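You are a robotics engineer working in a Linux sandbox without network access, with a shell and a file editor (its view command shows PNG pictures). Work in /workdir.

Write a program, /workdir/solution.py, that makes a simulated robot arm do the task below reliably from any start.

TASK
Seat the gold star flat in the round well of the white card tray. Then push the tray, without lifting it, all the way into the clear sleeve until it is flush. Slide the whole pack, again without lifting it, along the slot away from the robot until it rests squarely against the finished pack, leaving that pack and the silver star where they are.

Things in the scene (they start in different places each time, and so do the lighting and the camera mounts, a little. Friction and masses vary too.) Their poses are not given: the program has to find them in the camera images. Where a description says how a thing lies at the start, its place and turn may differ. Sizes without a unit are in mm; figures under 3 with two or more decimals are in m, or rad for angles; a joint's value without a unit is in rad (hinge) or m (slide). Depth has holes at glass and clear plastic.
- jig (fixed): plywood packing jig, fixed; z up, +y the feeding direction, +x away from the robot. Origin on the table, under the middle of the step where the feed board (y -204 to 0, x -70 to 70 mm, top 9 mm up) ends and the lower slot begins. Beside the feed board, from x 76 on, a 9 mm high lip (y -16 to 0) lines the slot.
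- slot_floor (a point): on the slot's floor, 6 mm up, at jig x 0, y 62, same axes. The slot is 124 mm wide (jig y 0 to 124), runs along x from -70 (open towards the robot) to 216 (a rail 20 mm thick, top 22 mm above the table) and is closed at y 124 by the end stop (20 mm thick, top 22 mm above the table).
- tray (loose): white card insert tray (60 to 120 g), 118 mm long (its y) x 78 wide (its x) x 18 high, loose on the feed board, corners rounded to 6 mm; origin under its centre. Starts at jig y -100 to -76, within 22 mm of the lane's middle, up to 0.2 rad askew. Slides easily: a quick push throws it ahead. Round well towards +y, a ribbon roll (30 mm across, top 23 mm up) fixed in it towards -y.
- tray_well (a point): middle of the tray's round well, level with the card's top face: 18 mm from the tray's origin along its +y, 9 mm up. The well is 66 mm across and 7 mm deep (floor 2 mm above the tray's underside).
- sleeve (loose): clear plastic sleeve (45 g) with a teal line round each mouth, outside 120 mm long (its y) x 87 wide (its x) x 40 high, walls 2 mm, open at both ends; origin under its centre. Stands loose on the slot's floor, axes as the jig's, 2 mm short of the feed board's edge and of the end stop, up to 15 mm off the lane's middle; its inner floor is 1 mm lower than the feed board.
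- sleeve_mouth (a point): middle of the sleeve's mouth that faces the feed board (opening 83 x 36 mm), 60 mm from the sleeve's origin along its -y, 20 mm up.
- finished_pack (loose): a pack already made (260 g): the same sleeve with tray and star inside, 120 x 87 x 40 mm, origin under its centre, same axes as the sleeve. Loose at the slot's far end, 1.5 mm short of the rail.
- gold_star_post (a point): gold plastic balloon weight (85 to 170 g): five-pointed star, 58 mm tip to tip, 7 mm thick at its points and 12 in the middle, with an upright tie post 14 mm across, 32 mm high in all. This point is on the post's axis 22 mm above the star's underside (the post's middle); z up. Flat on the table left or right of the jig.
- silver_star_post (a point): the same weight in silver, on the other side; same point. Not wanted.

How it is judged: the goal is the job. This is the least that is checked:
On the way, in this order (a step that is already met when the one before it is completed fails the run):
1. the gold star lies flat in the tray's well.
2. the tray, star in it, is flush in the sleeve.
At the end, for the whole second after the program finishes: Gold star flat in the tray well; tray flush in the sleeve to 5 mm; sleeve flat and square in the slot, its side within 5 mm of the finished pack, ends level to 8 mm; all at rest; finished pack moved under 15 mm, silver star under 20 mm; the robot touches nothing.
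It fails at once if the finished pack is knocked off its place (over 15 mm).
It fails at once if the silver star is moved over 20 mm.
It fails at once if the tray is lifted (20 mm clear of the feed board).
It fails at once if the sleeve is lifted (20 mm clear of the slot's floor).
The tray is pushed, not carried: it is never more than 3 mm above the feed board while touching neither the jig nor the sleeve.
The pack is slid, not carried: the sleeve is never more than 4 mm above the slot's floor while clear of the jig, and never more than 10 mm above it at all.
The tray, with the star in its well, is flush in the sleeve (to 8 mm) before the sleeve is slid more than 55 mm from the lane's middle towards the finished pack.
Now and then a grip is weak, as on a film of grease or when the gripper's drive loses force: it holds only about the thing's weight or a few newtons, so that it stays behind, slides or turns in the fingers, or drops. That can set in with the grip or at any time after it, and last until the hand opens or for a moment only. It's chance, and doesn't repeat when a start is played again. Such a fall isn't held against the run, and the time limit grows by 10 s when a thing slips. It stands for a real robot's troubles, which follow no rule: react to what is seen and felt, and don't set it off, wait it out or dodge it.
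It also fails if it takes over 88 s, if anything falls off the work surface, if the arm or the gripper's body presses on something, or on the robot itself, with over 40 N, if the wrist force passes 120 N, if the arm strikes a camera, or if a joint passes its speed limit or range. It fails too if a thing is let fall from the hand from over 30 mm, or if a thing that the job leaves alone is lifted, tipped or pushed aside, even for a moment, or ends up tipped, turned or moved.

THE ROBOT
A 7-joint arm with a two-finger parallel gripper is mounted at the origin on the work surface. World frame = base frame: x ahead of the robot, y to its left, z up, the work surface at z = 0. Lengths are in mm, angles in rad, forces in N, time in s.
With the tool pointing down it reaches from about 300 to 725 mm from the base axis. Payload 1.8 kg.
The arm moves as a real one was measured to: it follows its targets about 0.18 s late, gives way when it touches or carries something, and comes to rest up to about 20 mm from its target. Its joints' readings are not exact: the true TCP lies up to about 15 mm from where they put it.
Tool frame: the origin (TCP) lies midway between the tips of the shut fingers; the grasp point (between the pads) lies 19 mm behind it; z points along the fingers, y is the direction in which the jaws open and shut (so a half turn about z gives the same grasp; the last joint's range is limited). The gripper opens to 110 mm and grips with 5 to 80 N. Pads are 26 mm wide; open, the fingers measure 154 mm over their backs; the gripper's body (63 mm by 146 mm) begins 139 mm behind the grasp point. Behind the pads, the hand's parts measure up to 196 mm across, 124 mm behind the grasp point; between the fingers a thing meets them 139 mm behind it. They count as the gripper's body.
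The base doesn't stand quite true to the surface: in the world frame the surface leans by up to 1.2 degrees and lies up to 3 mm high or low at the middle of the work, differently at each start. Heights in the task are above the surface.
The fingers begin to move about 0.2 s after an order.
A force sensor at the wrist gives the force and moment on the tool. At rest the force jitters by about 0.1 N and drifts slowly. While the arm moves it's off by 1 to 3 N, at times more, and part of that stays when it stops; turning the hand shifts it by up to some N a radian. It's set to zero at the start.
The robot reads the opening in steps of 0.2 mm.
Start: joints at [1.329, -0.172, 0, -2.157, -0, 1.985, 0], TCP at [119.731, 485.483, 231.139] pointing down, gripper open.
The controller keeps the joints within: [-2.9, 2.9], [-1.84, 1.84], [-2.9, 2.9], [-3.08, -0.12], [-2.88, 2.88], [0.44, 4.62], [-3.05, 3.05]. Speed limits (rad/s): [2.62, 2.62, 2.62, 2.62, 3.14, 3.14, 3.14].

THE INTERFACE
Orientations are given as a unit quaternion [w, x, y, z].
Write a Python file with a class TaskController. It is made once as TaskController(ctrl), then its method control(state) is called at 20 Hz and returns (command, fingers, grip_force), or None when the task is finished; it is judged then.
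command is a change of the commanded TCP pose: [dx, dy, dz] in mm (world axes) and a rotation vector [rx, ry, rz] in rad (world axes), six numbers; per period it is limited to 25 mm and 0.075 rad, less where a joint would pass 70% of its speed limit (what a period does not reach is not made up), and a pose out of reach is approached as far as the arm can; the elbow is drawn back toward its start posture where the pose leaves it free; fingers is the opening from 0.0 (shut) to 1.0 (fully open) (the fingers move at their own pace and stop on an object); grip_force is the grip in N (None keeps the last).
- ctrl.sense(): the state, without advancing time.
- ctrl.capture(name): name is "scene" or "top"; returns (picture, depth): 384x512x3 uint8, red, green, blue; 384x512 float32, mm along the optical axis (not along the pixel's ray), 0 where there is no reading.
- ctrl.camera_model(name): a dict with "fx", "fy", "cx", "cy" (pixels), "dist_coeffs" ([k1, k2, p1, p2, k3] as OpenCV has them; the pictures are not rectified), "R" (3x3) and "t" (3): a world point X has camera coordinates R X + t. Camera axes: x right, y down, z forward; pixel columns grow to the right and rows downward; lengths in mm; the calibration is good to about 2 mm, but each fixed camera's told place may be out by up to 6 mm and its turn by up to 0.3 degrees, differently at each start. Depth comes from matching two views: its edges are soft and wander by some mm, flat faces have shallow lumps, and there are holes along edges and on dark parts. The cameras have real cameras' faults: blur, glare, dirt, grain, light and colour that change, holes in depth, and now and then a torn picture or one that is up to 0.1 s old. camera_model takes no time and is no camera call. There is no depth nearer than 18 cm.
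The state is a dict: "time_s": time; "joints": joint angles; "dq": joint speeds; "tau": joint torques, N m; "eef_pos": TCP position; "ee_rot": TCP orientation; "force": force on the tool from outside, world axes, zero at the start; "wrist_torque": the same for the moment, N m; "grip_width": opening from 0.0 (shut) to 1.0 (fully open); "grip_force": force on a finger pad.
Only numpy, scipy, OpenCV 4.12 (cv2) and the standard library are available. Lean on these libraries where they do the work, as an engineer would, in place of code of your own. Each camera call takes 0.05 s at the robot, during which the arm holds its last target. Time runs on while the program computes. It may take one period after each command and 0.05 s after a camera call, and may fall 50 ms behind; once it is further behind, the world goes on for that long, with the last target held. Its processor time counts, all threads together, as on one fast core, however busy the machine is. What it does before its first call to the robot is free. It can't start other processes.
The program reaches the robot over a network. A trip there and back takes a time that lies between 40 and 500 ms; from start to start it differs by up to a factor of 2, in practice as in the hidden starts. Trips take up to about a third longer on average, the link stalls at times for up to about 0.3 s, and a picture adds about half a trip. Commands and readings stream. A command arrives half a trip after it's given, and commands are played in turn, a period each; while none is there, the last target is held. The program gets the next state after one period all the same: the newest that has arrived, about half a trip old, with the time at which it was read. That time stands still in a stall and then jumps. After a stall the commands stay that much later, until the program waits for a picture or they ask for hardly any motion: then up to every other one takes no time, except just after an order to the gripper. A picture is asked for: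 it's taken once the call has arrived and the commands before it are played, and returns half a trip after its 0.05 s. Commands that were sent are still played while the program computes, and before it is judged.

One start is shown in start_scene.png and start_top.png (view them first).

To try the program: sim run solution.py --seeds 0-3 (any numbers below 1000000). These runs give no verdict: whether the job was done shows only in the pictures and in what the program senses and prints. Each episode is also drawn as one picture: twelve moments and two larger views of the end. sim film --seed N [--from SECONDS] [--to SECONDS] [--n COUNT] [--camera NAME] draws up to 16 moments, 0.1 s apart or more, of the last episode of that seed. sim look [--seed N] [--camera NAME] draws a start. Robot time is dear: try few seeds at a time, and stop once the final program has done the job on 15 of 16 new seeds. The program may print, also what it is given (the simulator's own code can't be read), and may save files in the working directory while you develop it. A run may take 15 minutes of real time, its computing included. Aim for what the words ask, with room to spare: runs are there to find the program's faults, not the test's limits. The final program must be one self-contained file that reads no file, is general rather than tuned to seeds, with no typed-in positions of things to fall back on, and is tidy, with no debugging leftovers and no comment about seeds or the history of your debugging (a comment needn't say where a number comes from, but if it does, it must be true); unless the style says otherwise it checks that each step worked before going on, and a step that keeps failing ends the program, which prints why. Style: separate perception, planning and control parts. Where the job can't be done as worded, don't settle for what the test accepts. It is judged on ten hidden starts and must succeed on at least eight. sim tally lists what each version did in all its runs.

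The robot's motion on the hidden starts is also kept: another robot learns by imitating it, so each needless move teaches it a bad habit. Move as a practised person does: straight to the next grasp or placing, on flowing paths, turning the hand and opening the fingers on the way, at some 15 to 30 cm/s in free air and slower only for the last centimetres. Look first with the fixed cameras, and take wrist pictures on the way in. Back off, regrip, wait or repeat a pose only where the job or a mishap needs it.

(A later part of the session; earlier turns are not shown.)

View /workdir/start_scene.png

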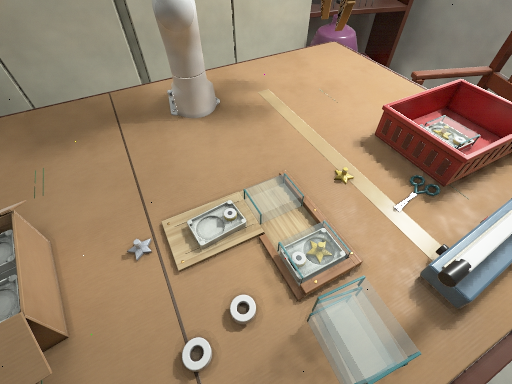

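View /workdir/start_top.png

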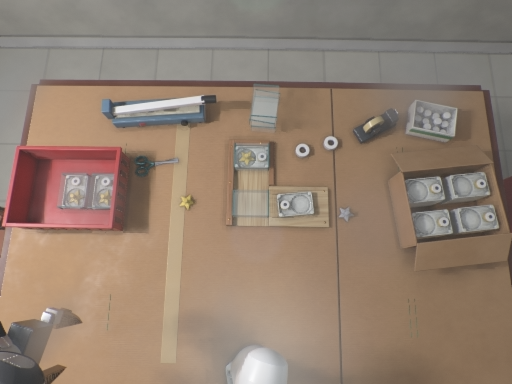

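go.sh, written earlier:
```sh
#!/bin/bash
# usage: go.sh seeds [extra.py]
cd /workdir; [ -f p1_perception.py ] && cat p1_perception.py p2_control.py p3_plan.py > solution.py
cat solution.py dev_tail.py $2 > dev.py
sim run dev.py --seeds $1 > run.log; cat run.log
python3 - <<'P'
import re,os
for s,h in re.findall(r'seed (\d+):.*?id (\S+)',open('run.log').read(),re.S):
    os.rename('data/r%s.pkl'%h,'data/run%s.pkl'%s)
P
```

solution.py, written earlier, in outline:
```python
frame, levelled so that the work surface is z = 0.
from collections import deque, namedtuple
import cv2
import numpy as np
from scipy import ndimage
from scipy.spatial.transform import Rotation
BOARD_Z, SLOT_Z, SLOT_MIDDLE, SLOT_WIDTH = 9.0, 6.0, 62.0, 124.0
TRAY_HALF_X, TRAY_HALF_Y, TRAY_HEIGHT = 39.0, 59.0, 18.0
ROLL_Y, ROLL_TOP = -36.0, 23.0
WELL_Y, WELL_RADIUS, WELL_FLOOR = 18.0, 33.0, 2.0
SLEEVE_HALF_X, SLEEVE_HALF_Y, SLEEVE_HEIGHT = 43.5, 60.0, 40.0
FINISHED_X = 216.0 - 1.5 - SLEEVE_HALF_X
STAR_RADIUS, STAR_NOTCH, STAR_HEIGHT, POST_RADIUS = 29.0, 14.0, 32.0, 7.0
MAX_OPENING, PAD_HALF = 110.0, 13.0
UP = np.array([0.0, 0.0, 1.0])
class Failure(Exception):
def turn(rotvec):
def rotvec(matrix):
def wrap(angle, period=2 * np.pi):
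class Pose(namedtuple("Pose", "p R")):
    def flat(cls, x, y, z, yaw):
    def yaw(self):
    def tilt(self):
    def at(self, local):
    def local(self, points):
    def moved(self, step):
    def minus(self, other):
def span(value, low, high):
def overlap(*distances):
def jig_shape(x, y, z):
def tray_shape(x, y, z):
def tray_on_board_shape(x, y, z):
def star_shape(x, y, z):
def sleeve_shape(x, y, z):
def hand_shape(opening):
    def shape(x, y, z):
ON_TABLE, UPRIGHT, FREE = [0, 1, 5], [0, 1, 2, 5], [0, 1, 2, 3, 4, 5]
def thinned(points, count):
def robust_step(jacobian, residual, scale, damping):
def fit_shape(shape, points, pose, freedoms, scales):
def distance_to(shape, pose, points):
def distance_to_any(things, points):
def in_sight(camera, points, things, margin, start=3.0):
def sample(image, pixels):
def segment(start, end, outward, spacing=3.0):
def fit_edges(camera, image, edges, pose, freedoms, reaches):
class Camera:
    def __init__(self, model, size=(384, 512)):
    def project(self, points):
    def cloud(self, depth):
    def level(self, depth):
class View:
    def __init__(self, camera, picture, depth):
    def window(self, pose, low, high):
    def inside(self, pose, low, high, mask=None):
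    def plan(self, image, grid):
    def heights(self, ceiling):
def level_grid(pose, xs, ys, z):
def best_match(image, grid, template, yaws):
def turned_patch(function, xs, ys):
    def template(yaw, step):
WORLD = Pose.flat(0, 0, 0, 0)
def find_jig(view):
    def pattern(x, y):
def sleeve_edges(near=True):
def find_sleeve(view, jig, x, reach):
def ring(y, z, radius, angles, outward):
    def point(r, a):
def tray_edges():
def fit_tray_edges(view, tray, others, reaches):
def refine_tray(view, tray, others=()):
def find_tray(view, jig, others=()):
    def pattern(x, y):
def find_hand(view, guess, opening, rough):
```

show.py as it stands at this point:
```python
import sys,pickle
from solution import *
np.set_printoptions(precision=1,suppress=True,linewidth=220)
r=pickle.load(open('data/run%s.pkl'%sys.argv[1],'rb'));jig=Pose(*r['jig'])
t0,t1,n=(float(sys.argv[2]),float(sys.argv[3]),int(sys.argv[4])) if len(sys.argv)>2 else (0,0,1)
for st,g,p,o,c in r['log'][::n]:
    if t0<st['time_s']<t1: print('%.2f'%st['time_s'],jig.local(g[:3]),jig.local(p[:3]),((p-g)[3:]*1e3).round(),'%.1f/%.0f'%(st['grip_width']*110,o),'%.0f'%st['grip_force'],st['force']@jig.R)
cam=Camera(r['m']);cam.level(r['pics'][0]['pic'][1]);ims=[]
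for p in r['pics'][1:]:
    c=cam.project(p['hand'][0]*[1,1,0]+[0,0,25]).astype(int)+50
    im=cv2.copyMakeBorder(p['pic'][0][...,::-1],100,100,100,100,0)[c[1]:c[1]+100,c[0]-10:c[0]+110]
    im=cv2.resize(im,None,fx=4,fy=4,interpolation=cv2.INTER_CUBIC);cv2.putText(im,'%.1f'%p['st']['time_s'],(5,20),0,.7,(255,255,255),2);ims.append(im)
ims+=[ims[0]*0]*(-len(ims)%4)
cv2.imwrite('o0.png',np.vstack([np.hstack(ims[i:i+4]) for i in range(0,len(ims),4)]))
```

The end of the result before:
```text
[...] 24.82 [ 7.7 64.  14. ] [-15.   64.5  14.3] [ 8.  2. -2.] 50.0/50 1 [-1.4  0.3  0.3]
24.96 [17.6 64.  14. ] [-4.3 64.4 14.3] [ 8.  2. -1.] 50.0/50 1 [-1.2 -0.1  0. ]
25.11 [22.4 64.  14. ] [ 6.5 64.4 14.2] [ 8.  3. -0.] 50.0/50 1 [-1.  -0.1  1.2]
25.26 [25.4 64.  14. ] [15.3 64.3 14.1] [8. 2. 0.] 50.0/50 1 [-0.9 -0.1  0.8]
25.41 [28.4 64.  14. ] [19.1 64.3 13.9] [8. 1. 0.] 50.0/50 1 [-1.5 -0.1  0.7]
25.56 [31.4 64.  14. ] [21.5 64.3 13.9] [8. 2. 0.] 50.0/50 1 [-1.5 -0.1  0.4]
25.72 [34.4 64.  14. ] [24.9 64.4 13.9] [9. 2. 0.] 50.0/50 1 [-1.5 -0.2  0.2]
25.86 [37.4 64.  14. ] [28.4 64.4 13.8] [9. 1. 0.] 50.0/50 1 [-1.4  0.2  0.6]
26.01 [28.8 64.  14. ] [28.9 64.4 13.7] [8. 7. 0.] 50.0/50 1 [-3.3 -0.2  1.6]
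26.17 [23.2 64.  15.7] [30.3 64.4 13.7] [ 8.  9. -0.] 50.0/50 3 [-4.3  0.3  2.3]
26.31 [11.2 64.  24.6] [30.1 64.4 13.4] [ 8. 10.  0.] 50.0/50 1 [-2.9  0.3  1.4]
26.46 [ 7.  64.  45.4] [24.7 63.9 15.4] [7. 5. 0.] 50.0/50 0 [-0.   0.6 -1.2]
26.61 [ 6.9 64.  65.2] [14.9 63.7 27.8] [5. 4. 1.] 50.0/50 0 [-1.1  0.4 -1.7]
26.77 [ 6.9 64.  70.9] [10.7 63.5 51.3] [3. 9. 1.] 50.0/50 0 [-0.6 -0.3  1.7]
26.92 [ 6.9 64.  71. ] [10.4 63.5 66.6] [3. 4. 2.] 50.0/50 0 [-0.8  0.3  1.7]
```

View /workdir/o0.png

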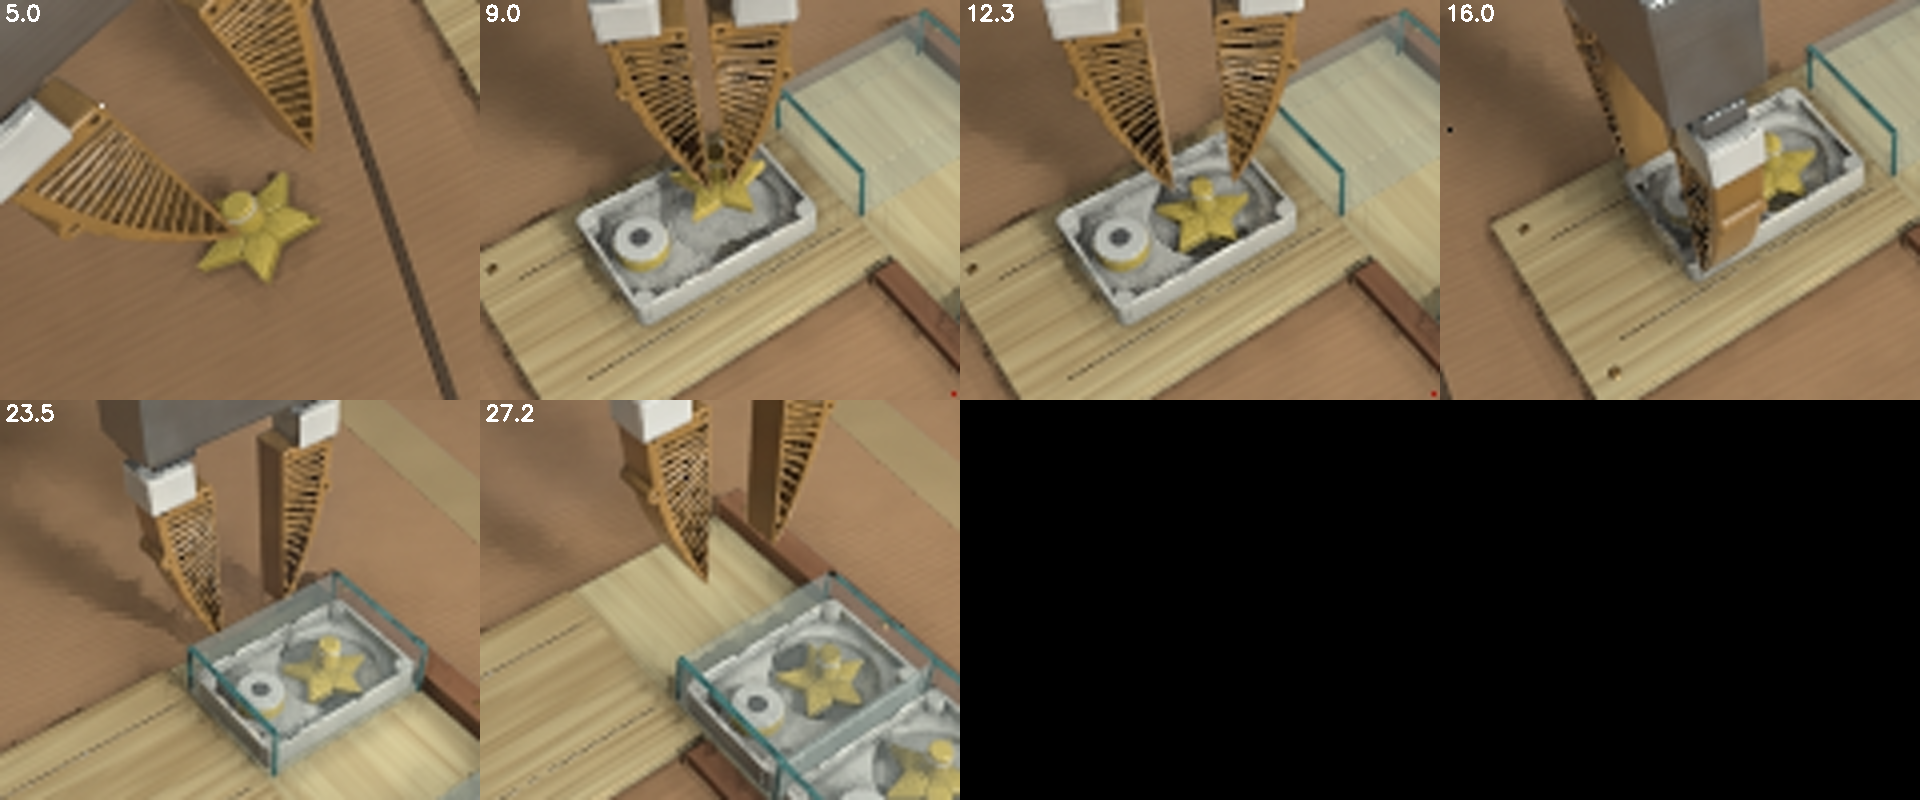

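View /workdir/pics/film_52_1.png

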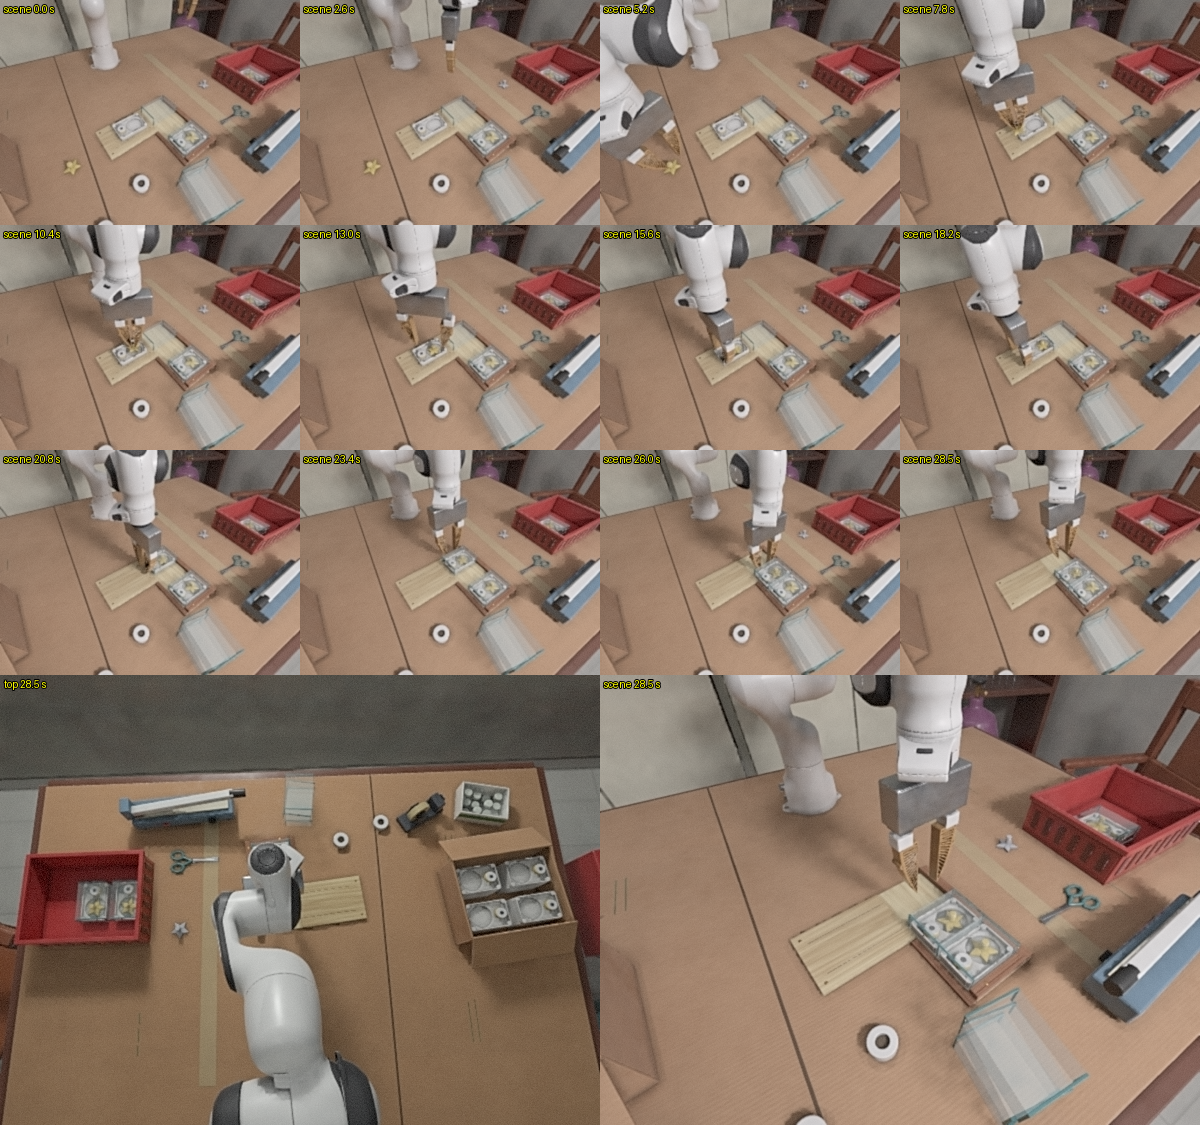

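```bash
cd /workdir; ./go.sh 6,11,3 2>&1 | cut -c1-170
```

```text
seed 6: ran (28.41 s, 0.09 s of it while the program computed)
  peaks (forces smoothed over 0.04 s; joint_speed as a share of its limit): {'wrist_N': 14.75, 'joint_speed': 0.37}
  printed:
      0.0 survey [451.54 -47.49   0.  ] -0.028 1.000 0.910 [400.88 276.64   0.     0.  ]
      3.0 hand [-9.75  0.57 -1.85] [10.52 33.66 -8.46]
      4.5 grasp [1.39 0.41 0.05] 10.204 30.001 [ 0.62 -0.06  0.46]
      8.0 hand [4.06 5.21 0.31] [17.09  6.01 -2.12]
      8.0 held [-2.72  2.16 14.69] [-2.98  0.98 14.7 ] tilt [0.03 0.05 0.34] 97 0.960
      9.1 above [ 1.16 -0.27  0.06] [ 0.36 -0.4  -1.35]
      9.9 down [ 0.67  0.08 -0.27] [-1.69  0.18  2.93]
     11.2 hand [ 0.83 -1.12  0.51] [-0.26  1.63  1.67]
     11.2 tray [  0.27 -96.     9.  ] 1.525 fit 0.894 moved [ 0.22 -0.11  0.  ]
     11.2 seated? [ 0.86  0.24 -0.59] [-0.01  0.01  1.57] 0.011 189
     12.9 tray grip [-0.41 -1.05  0.85] 76.154 12.004 [-0.1  -0.57  0.62]
     15.5 hand [3.86 0.49 0.1 ] [24.42 -2.44  4.77]
     15.5 tray [ 18.96 -79.88   9.  ] -0.016 fit 0.767 moved [ 3.87 -1.98  0.  ]
     15.5 lined 3.972 -0.016 [ 0.25 -2.61  2.08] 14.812
     16.9 nose in True [-1.26 -1.69  2.28] [-0.05 -2.19  2.48]
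     20.5 pushed; short -0.496 [-0.7  -9.38  0.06]
     23.7 hand [-0.43 -0.18 -0.65] [ 6.93  0.98 -2.52]
     23.7 in sleeve [-0.02  1.31  2.  ] [16.16 63.31  8.  ] 0.763
     25.9 slid 85.614 [-2.13  0.08  1.21]
     27.1 hand [-0.8   1.08 -0.06] [16.16  1.23 -3.1 ]
     27.1 pack [85.93 62.    6.  ] -0.005 1.000
     27.1 in sleeve [-0.4  -0.78  2.  ] [85.52 61.22  8.  ] 0.833
    id -2631_-3109
seed 11: ran (27.3 s, 0.26 s of it while the program computed)
  peaks (forces smoothed over 0.04 s; joint_speed as a share of its limit): {'wrist_N': 10.73, 'joint_speed': 0.37}
  printed:
      0.0 survey [507.92 114.64   0.  ] -0.110 1.000 0.981 [366.12 260.48   0.     0.  ]
      2.7 hand [-11.96  -2.93  -4.24] [ 7.14 29.59 -4.74]
      4.1 grasp [-0.18 -0.7  -0.49] 10.204 29.995 [-0.29 -0.09  0.42]
      7.2 hand [ 1.1   0.37 -0.23] [ 6.4   6.23 -2.82]
      7.2 held [ 1.38  0.26 14.33] [ 1.48 -1.9  14.33] tilt [0.06 0.03 0.01] 111 0.942
      8.3 above [-0.34 -0.03  1.14] [-0.15  0.09 -1.3 ]
      9.1 down [ 0.82  0.68 -0.37] [-1.7  -0.23  2.9 ]
     10.5 hand [0.2  0.97 0.28] [1.87 9.3  0.66]
     10.5 tray [  -0.1  -120.03    9.  ] -3.091 fit 0.964 moved [0.38 0.   0.  ]
     10.5 seated? [ 1.19 -0.31 -0.95] [ 0.07 -0.11 -2.53] 0.096 186
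     12.9 tray grip [-0.74 -0.94  2.31] 75.656 16.692 [-1.89  0.44  5.18]
     14.7 hand [3.9  0.5  0.06] [13.7  -1.54 -8.  ]
     14.7 tray [ -6.   -72.22   9.  ] -3.123 fit 0.833 moved [ 3.63 -4.64  0.  ]
     14.7 lined 4.213 0.019 [ 0.79 -1.58  2.69] 16.621
     15.7 nose in True [-3.52 -2.25  4.12] [ 0.55 -0.96  2.31]
     19.2 pushed; short -0.568 [-1.07 -7.91  1.22]
     22.1 hand [-2.68 -0.35 -1.12] [15.17  6.89  1.58]
     22.1 in sleeve [0.63 2.9  2.  ] [-12.51  64.9    8.  ] 0.974
     24.8 slid 87.370 [-3.37  0.32  1.28]
     25.9 hand [-1.83  1.46 -0.25] [22.6   7.13  3.25]
     25.9 pack [85.91 62.    6.  ] -0.005 1.000
     25.9 in sleeve [0.14 2.13 2.  ] [86.06 64.12  8.  ] 0.917
    id -2123_-3367
seed 3: ran (34.25 s, 0.22 s of it while the program computed)
  peaks (forces smoothed over 0.04 s; joint_speed as a share of its limit): {'wrist_N': 12.68, 'joint_speed': 0.35}
  printed:
      0.0 survey [432.59  52.72   0.  ] 0.024 1.000 0.897 [382.53 422.01   0.     0.  ]
      2.5 hand [-10.51  -3.66  -8.16] [-11.04  27.68 -21.14]
      3.8 grasp [ 0.41 -0.42 -1.14] 10.204 29.998 [0.39 0.6  0.03]
      7.6 hand [2.95 2.28 2.51] [-4.91  9.18  2.27]
      7.6 held [ 2.81 -1.54 16.02] [ 6.15 -3.06 15.99] tilt [-0.03  0.03  0.62] 78 0.939
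      8.5 above [ 1.01 -0.02  0.53] [-0.18 -0.29 -2.08]
      9.3 down [1.59 0.36 4.15] [-4.16 -0.13  7.69]
     10.1 hand [ 0.6  -0.77  0.29] [-3.28  4.91 -0.31]
     10.1 held [ 3.55 -1.98 14.54] [ 7.64 -3.22 14.52] tilt [-0.03  0.03  0.63] 93 0.980
     11.1 above [-2.05  0.24  0.52] [-0.13 -0.13 -1.71]
     11.8 down [ 1.97 -0.81  5.77] [-4.47  0.28  8.05]
     12.5 hand [ 0.8   2.39 -0.58] [ 6.65  3.83 -0.46]
     12.5 held [ 1.9  -2.11 21.34] [ 0.44 -2.37 21.35] tilt [0.04 0.05 0.6 ] 125 0.981
     13.4 above [ 0.15  0.33 -2.02] [-0.13 -0.16 -1.89]
     14.3 down [ 0.38 -0.63 -0.09] [-0.25 -0.14 -2.12]
     15.7 hand [ 0.04 -1.6   0.69] [-9.84  3.56  1.6 ]
     15.7 tray [   4.09 -117.63    9.  ] -0.261 fit 0.834 moved [ 0.62 -0.14  0.  ]
     15.7 seated? [ 1.27 -2.09 -1.64] [-0.01  0.01  0.61] 0.010 158
     18.4 tray grip [-1.33  0.55  2.86] 75.656 12.004 [-0.57 -0.52  0.76]
     20.1 hand [3.42 0.81 0.05] [ 8.99  4.12 -6.84]
     20.1 tray [ -5.07 -72.04   9.  ] 0.003 fit 0.818 moved [ 6.44 -3.88  0.  ]
     20.1 lined 6.010 0.003 [ 1.5  -1.53  1.79] 17.148
     21.4 hand [ 2.29  1.05 -0.31] [ 7.43 -2.67 -1.85]
     21.4 tray [-12.16 -67.84   9.  ] 0.013 fit 0.812 moved [-0.75  0.14  0.  ]
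     21.4 lined -1.070 0.013 [ 1.61 -1.18  1.57] 17.028
     22.4 nose in True [-2.05 -4.75  4.31] [-0.59 -2.12  2.86]
     25.9 pushed; short -0.594 [  0.07 -10.06   0.09]
     28.8 hand [-2.18  2.24 -0.9 ] [23.96 -0.06  5.82]
     28.8 in sleeve [0.65 1.99 2.  ] [-9.75 63.99  8.  ] 0.885
     31.6 slid 87.407 [-4.69 -0.    2.93]
     32.9 hand [-1.61  1.28  0.35] [25.66  1.29 -1.84]
     32.9 pack [86.33 62.    6.  ] -0.003 1.000
     32.9 in sleeve [ 0.  -0.8  2. ] [86.33 61.2   8.  ] 0.859
    id -2295_-3561
seed 3 drawn, picture: /workdir/pics/film_55_3.png
seed 6 drawn, picture: /workdir/pics/film_55_6.png
seed 11 drawn, picture: /workdir/pics/film_55_11.png
3 run
```

```bash
cd /workdir; cat > held.py <<'E'
import sys,pickle
from solution import *
np.set_printoptions(precision=1,suppress=True,linewidth=220)
ims=[]
for sd in sys.argv[1:]:
  r=pickle.load(open('data/run%s.pkl'%sd,'rb'));jig=Pose(*r['jig']);cam=Camera(r['m']);cam.level(r['pics'][0]['pic'][1])
  for p in r['pics'][1:]:
    w=p['st']['grip_width']*110
    if not 5<w<20: continue
    v=View(cam,*p['pic']);h=find_hand(v,Pose(*p['hand']),w,False);hand=(hand_shape(w),h);tray=Pose(*p['tray'])
    rough,n=fit_star(v,Pose(h.at([0,0,15]),np.eye(3)),[hand,(jig_shape,jig),(tray_shape,tray)],FREE);star,q=sharpen_star(v,rough,[hand])
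    print(sd,h.local(rough.p),h.local(star.p),n,q)
    o=cam.project(star.p).astype(int)-[20,22]
    for I in (v.colour[...,::-1],np.dstack([goldness(v.colour)*300]*3),np.dstack([(v.points[...,2]-5)*4*v.valid]*3)):
        im=cv2.resize(np.clip(I[o[1]:o[1]+36,o[0]:o[0]+40],0,255).astype(np.uint8),None,fx=8,fy=8,interpolation=cv2.INTER_NEAREST)
        for T,col in ((star,(0,0,255)),(rough,(255,0,0))):
            e=star_edges(cam,T);outside=T.at(e[:,0]+2.5*(e[:,2]-e[:,0]));e=e[in_sight(cam,outside,[(star_shape,T),hand],1.0)]
            for x in cam.project(T.at(e[:,0])): cv2.circle(im,tuple(((x-o+.5)*8).astype(int)),1,col,-1)
        cv2.putText(im,sd,(3,15),0,.5,(0,255,0));ims.append(im)
ims+=[ims[0]*0]*(-len(ims)%6)
cv2.imwrite('o0.png',np.vstack([np.hstack(ims[i:i+6]) for i in range(0,len(ims),6)]))
E
python3 held.py 1 6 11 3; python3 show.py 3 8.4 14.5 2 | head -70;  python3 held.py 1 6 11 3 >/dev/null
```

View /workdir/o0.png

```text
1 [-1.  -0.5 15.7] [-1.1 -0.8 15.7] 124 0.9622641509433962
6 [-3.1  1.7 15.1] [-3.4  0.5 15.1] 99 0.96
11 [ 1.3  0.4 14.4] [ 1.1 -1.8 14.4] 113 0.94
3 [ 2.9 -1.2 15.6] [ 6.7 -2.4 15.5] 83 1.0
3 [ 3.7 -2.5 14.6] [ 7.4 -3.4 14.5] 95 0.9795918367346939
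3 [ 2.1 -0.8 21.2] [ 0.5 -1.1 21.2] 128 0.9622641509433962
8.49 [   1.3 -100.8   41. ] [   2.6 -100.9   41.7] [ 0. -1.  0.] 6.2/0 30 [-0.3 -0.3 -2.3]
8.59 [   1.3 -100.8   40.3] [   2.3 -100.9   41.6] [-0. -0.  0.] 6.2/0 30 [ 0.1 -0.2 -2. ]
8.69 [   1.3 -100.8   37.5] [   2.4 -100.9   41.6] [-0. -0.  0.] 6.2/0 30 [-0.1 -0.  -1.9]
8.79 [   1.3 -100.8   34. ] [   2.3 -100.8   41.5] [-0. -0. -0.] 6.2/0 30 [-0.1 -0.  -1.5]
8.89 [   1.3 -100.8   30.5] [   2.6 -100.6   39.9] [ 0. -1.  0.] 6.2/0 30 [ 0.2 -0.2 -1.7]
8.99 [   1.3 -100.8   27.1] [   2.8 -100.5   36.7] [ 1. -2.  0.] 6.2/0 30 [ 0.5 -0.4 -1.7]
9.09 [   1.3 -100.8   24.6] [   2.6 -100.5   33.1] [ 1. -2.  0.] 6.2/0 30 [ 0.1 -0.1 -1.7]
9.19 [   1.3 -100.8   24.1] [   2.9 -100.5   31.2] [ 1. -3.  0.] 6.5/0 30 [-4.2 -0.1  7.6]
9.29 [   1.3 -100.8   24.5] [   2.9 -100.5   31.2] [ 2. -3.  0.] 6.5/0 30 [-4.1  0.   7.7]
9.39 [   1.3 -100.8   29.2] [   2.9 -100.5   31.2] [ 2. -3.  0.] 6.5/0 30 [-4.1  0.2  7.3]
9.49 [   1.3 -100.8   39.8] [   2.9 -100.5   31.3] [ 2. -4.  0.] 6.5/0 30 [-3.3 -0.   5.6]
9.59 [   1.3 -100.8   47.5] [   2.4 -100.4   32.1] [ 2. -3.  0.] 6.5/0 30 [-0.1 -0.5 -2.1]
9.69 [   1.3 -100.8   49. ] [ -0.  -99.7  35.7] [ 5.  4. -0.] 6.2/0 30 [-0.2 -0.7 -2.1]
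9.78 [   1.3 -100.8   49. ] [ -1.3 -99.   40.9] [7. 7. 0.] 6.2/0 30 [-0.5  0.  -1. ]
9.89 [   1.6 -101.3   49.2] [ -0.  -99.9  44. ] [6. 4. 0.] 6.2/0 30 [ 0.1 -0.4 -1.3]
10.15 [   1.8 -101.2   48.4] [   0.2 -100.    44.2] [6. 4. 0.] 6.2/0 30 [-0.  -0.3 -1.9]
10.26 [   2.4 -101.1   46. ] [   0.4 -100.    44.3] [6. 4. 0.] 6.2/0 30 [-0.  -0.5 -1.7]
10.36 [   3.3 -101.    42.7] [   0.4 -100.1   44.3] [6. 4. 0.] 6.2/0 30 [-0.1 -0.5 -1.8]
10.46 [   3.9 -100.9   40.4] [   0.5 -100.2   44.1] [5. 4. 0.] 6.2/0 30 [-0.6 -0.4 -1.6]
10.56 [   4.1 -100.8   39.6] [   1.2 -100.2   42.9] [4. 2. 1.] 6.2/0 30 [-0.1  0.1 -1.7]
10.66 [   4.1 -100.8   39.6] [   1.8 -100.2   41.2] [3. 1. 2.] 6.2/0 30 [-0.1 -0.3 -2.1]
10.76 [   4.1 -100.8   39.6] [   1.9 -100.1   40.3] [2. 1. 3.] 6.2/0 30 [-0.  -0.1 -2.2]
10.86 [   4.1 -100.8   39.6] [   1.9 -100.1   40.2] [2. 1. 3.] 6.2/0 30 [ 0.1 -0.2 -1.9]
10.96 [   4.1 -100.8   39.6] [   1.9 -100.3   40.1] [2. 1. 3.] 6.2/0 30 [-0.2 -0.2 -1.7]
11.06 [   4.1 -100.8   39.4] [   2.  -100.5   40.1] [2. 1. 2.] 6.2/0 30 [-0.3 -0.1 -1.6]
11.15 [   4.1 -100.8   37.7] [   2.3 -100.8   40.1] [1. 1. 2.] 6.2/0 30 [ 0.1 -0.4 -1.8]
11.26 [   4.1 -100.8   34.3] [   2.7 -101.    40. ] [1. 1. 2.] 6.2/0 30 [-0.1 -0.3 -1.7]
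11.36 [   4.1 -100.8   30.8] [   3.3 -101.1   39.1] [ 0. -1.  2.] 6.2/0 30 [-0.2 -0.1 -1.3]
11.46 [   4.1 -100.8   27.3] [   4.3 -101.3   36.6] [-1. -2.  3.] 6.2/0 30 [-0.5 -0.4 -1.7]
11.56 [   4.1 -100.8   24.1] [   5.2 -101.4   33.2] [-2. -4.  4.] 6.2/0 30 [-0.2 -0.  -1.7]
11.66 [   4.1 -100.8   23.1] [   6.  -101.7   31.3] [-3. -6.  4.] 6.5/0 30 [-4.6  0.5  7.8]
11.76 [   4.1 -100.8   23.5] [   6.  -101.7   31.3] [-3. -6.  4.] 6.5/0 30 [-4.4  0.3  8. ]
11.86 [   4.1 -100.8   28.2] [   6.  -101.7   31.3] [-3. -6.  4.] 6.5/0 30 [-4.2  0.3  7.4]
11.96 [   4.1 -100.8   38.7] [   6.1 -101.7   31.4] [-3. -6.  4.] 6.5/0 30 [-3.7  0.4  6.1]
12.05 [   4.1 -100.8   46.1] [   5.7 -101.6   32. ] [-3. -5.  4.] 6.5/0 30 [ 0.1 -0.3 -2.3]
12.16 [   4.1 -100.8   47.6] [   3.8 -101.2   35.4] [-2.  1.  4.] 6.2/0 30 [-0.1 -0.4 -2.5]
12.26 [   4.1 -100.8   47.6] [   3.2 -100.8   40.5] [-1.  5.  3.] 6.2/0 30 [-0.1  0.  -0.5]
12.36 [  4.5 -99.7  47.2] [   5.  -100.1   42.5] [-1.  2.  2.] 6.2/0 30 [ 0.3 -0.2 -1.5]
12.62 [   5.  -100.2   47. ] [   5.2 -100.2   42.9] [-1.  2.  2.] 6.2/0 30 [ 0.1 -0.2 -1.9]
12.71 [   6.  -101.2   46.7] [   5.4 -100.2   43.2] [-0.  2.  2.] 6.2/0 30 [-0.1 -0.1 -1.9]
12.81 [   6.7 -102.    46.4] [   5.5 -100.3   43.2] [-0.  2.  1.] 6.2/0 30 [-0.2 -0.1 -1.9]
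12.92 [   6.9 -102.2   46.4] [   6.1 -100.8   43.6] [-0.  1.  1.] 6.2/0 30 [ 0.4  0.  -2. ]
12.99 [   6.9 -102.2   46.4] [   6.7 -101.3   44. ] [-0. -0. -0.] 6.2/0 30 [ 0.1 -0.1 -1.9]
13.12 [   6.9 -102.2   46.4] [   7.2 -101.7   44.3] [-0. -1. -1.] 6.2/0 30 [-0.3 -0.1 -1.9]
13.22 [   6.9 -102.2   46.4] [   7.2 -101.7   44.4] [-1. -1. -1.] 6.2/0 30 [-0.1 -0.3 -1.8]
13.32 [   6.9 -102.2   46.4] [   7.1 -101.8   44.3] [-1. -1. -1.] 6.2/0 30 [-0.1 -0.3 -1.7]
13.41 [   6.9 -102.2   45.6] [   7.  -101.9   44.3] [-1. -0. -1.] 6.2/0 30 [-0.1 -0.3 -2. ]
13.52 [   6.9 -102.2   42.9] [   6.9 -102.    44.4] [-1.  0. -2.] 6.2/0 30 [-0.1 -0.3 -1.9]
13.62 [   6.9 -102.2   39.4] [   7.  -102.1   44.5] [-1.  0. -2.] 6.2/0 30 [ 0.  -0.3 -1.9]
13.72 [   6.9 -102.2   35.9] [   6.9 -102.2   44.5] [-1.  0. -2.] 6.2/0 30 [-0.3 -0.2 -1.8]
13.82 [   6.9 -102.2   32.4] [   7.5 -102.4   43.6] [-1. -1. -2.] 6.2/0 30 [ 0.1 -0.6 -1.5]
13.91 [   6.9 -102.2   29.9] [   8.1 -102.6   42. ] [-2. -3. -2.] 6.2/0 30 [ 0.2 -0.2 -1.7]
14.01 [   6.9 -102.2   29.4] [   8.4 -102.7   39.2] [-2. -3. -2.] 6.2/0 30 [-0.3 -0.2 -1.4]
14.12 [   6.9 -102.2   29.4] [   8.2 -102.8   35.4] [-3. -3. -1.] 6.2/0 30 [-0.5  0.1 -1.9]
14.21 [   6.9 -102.2   29.4] [   7.6 -102.8   33. ] [-3. -1. -1.] 6.2/0 30 [-0.3 -0.3 -2.2]
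14.32 [   6.9 -102.2   29.4] [   7.  -102.8   32.1] [-3.  0. -1.] 6.2/32 30 [-0.1 -0.3 -1.8]
14.41 [   6.9 -102.2   29.4] [   6.9 -102.7   32. ] [-3.  0. -1.] 6.2/32 30 [ 0.1 -0.3 -1.9]
```

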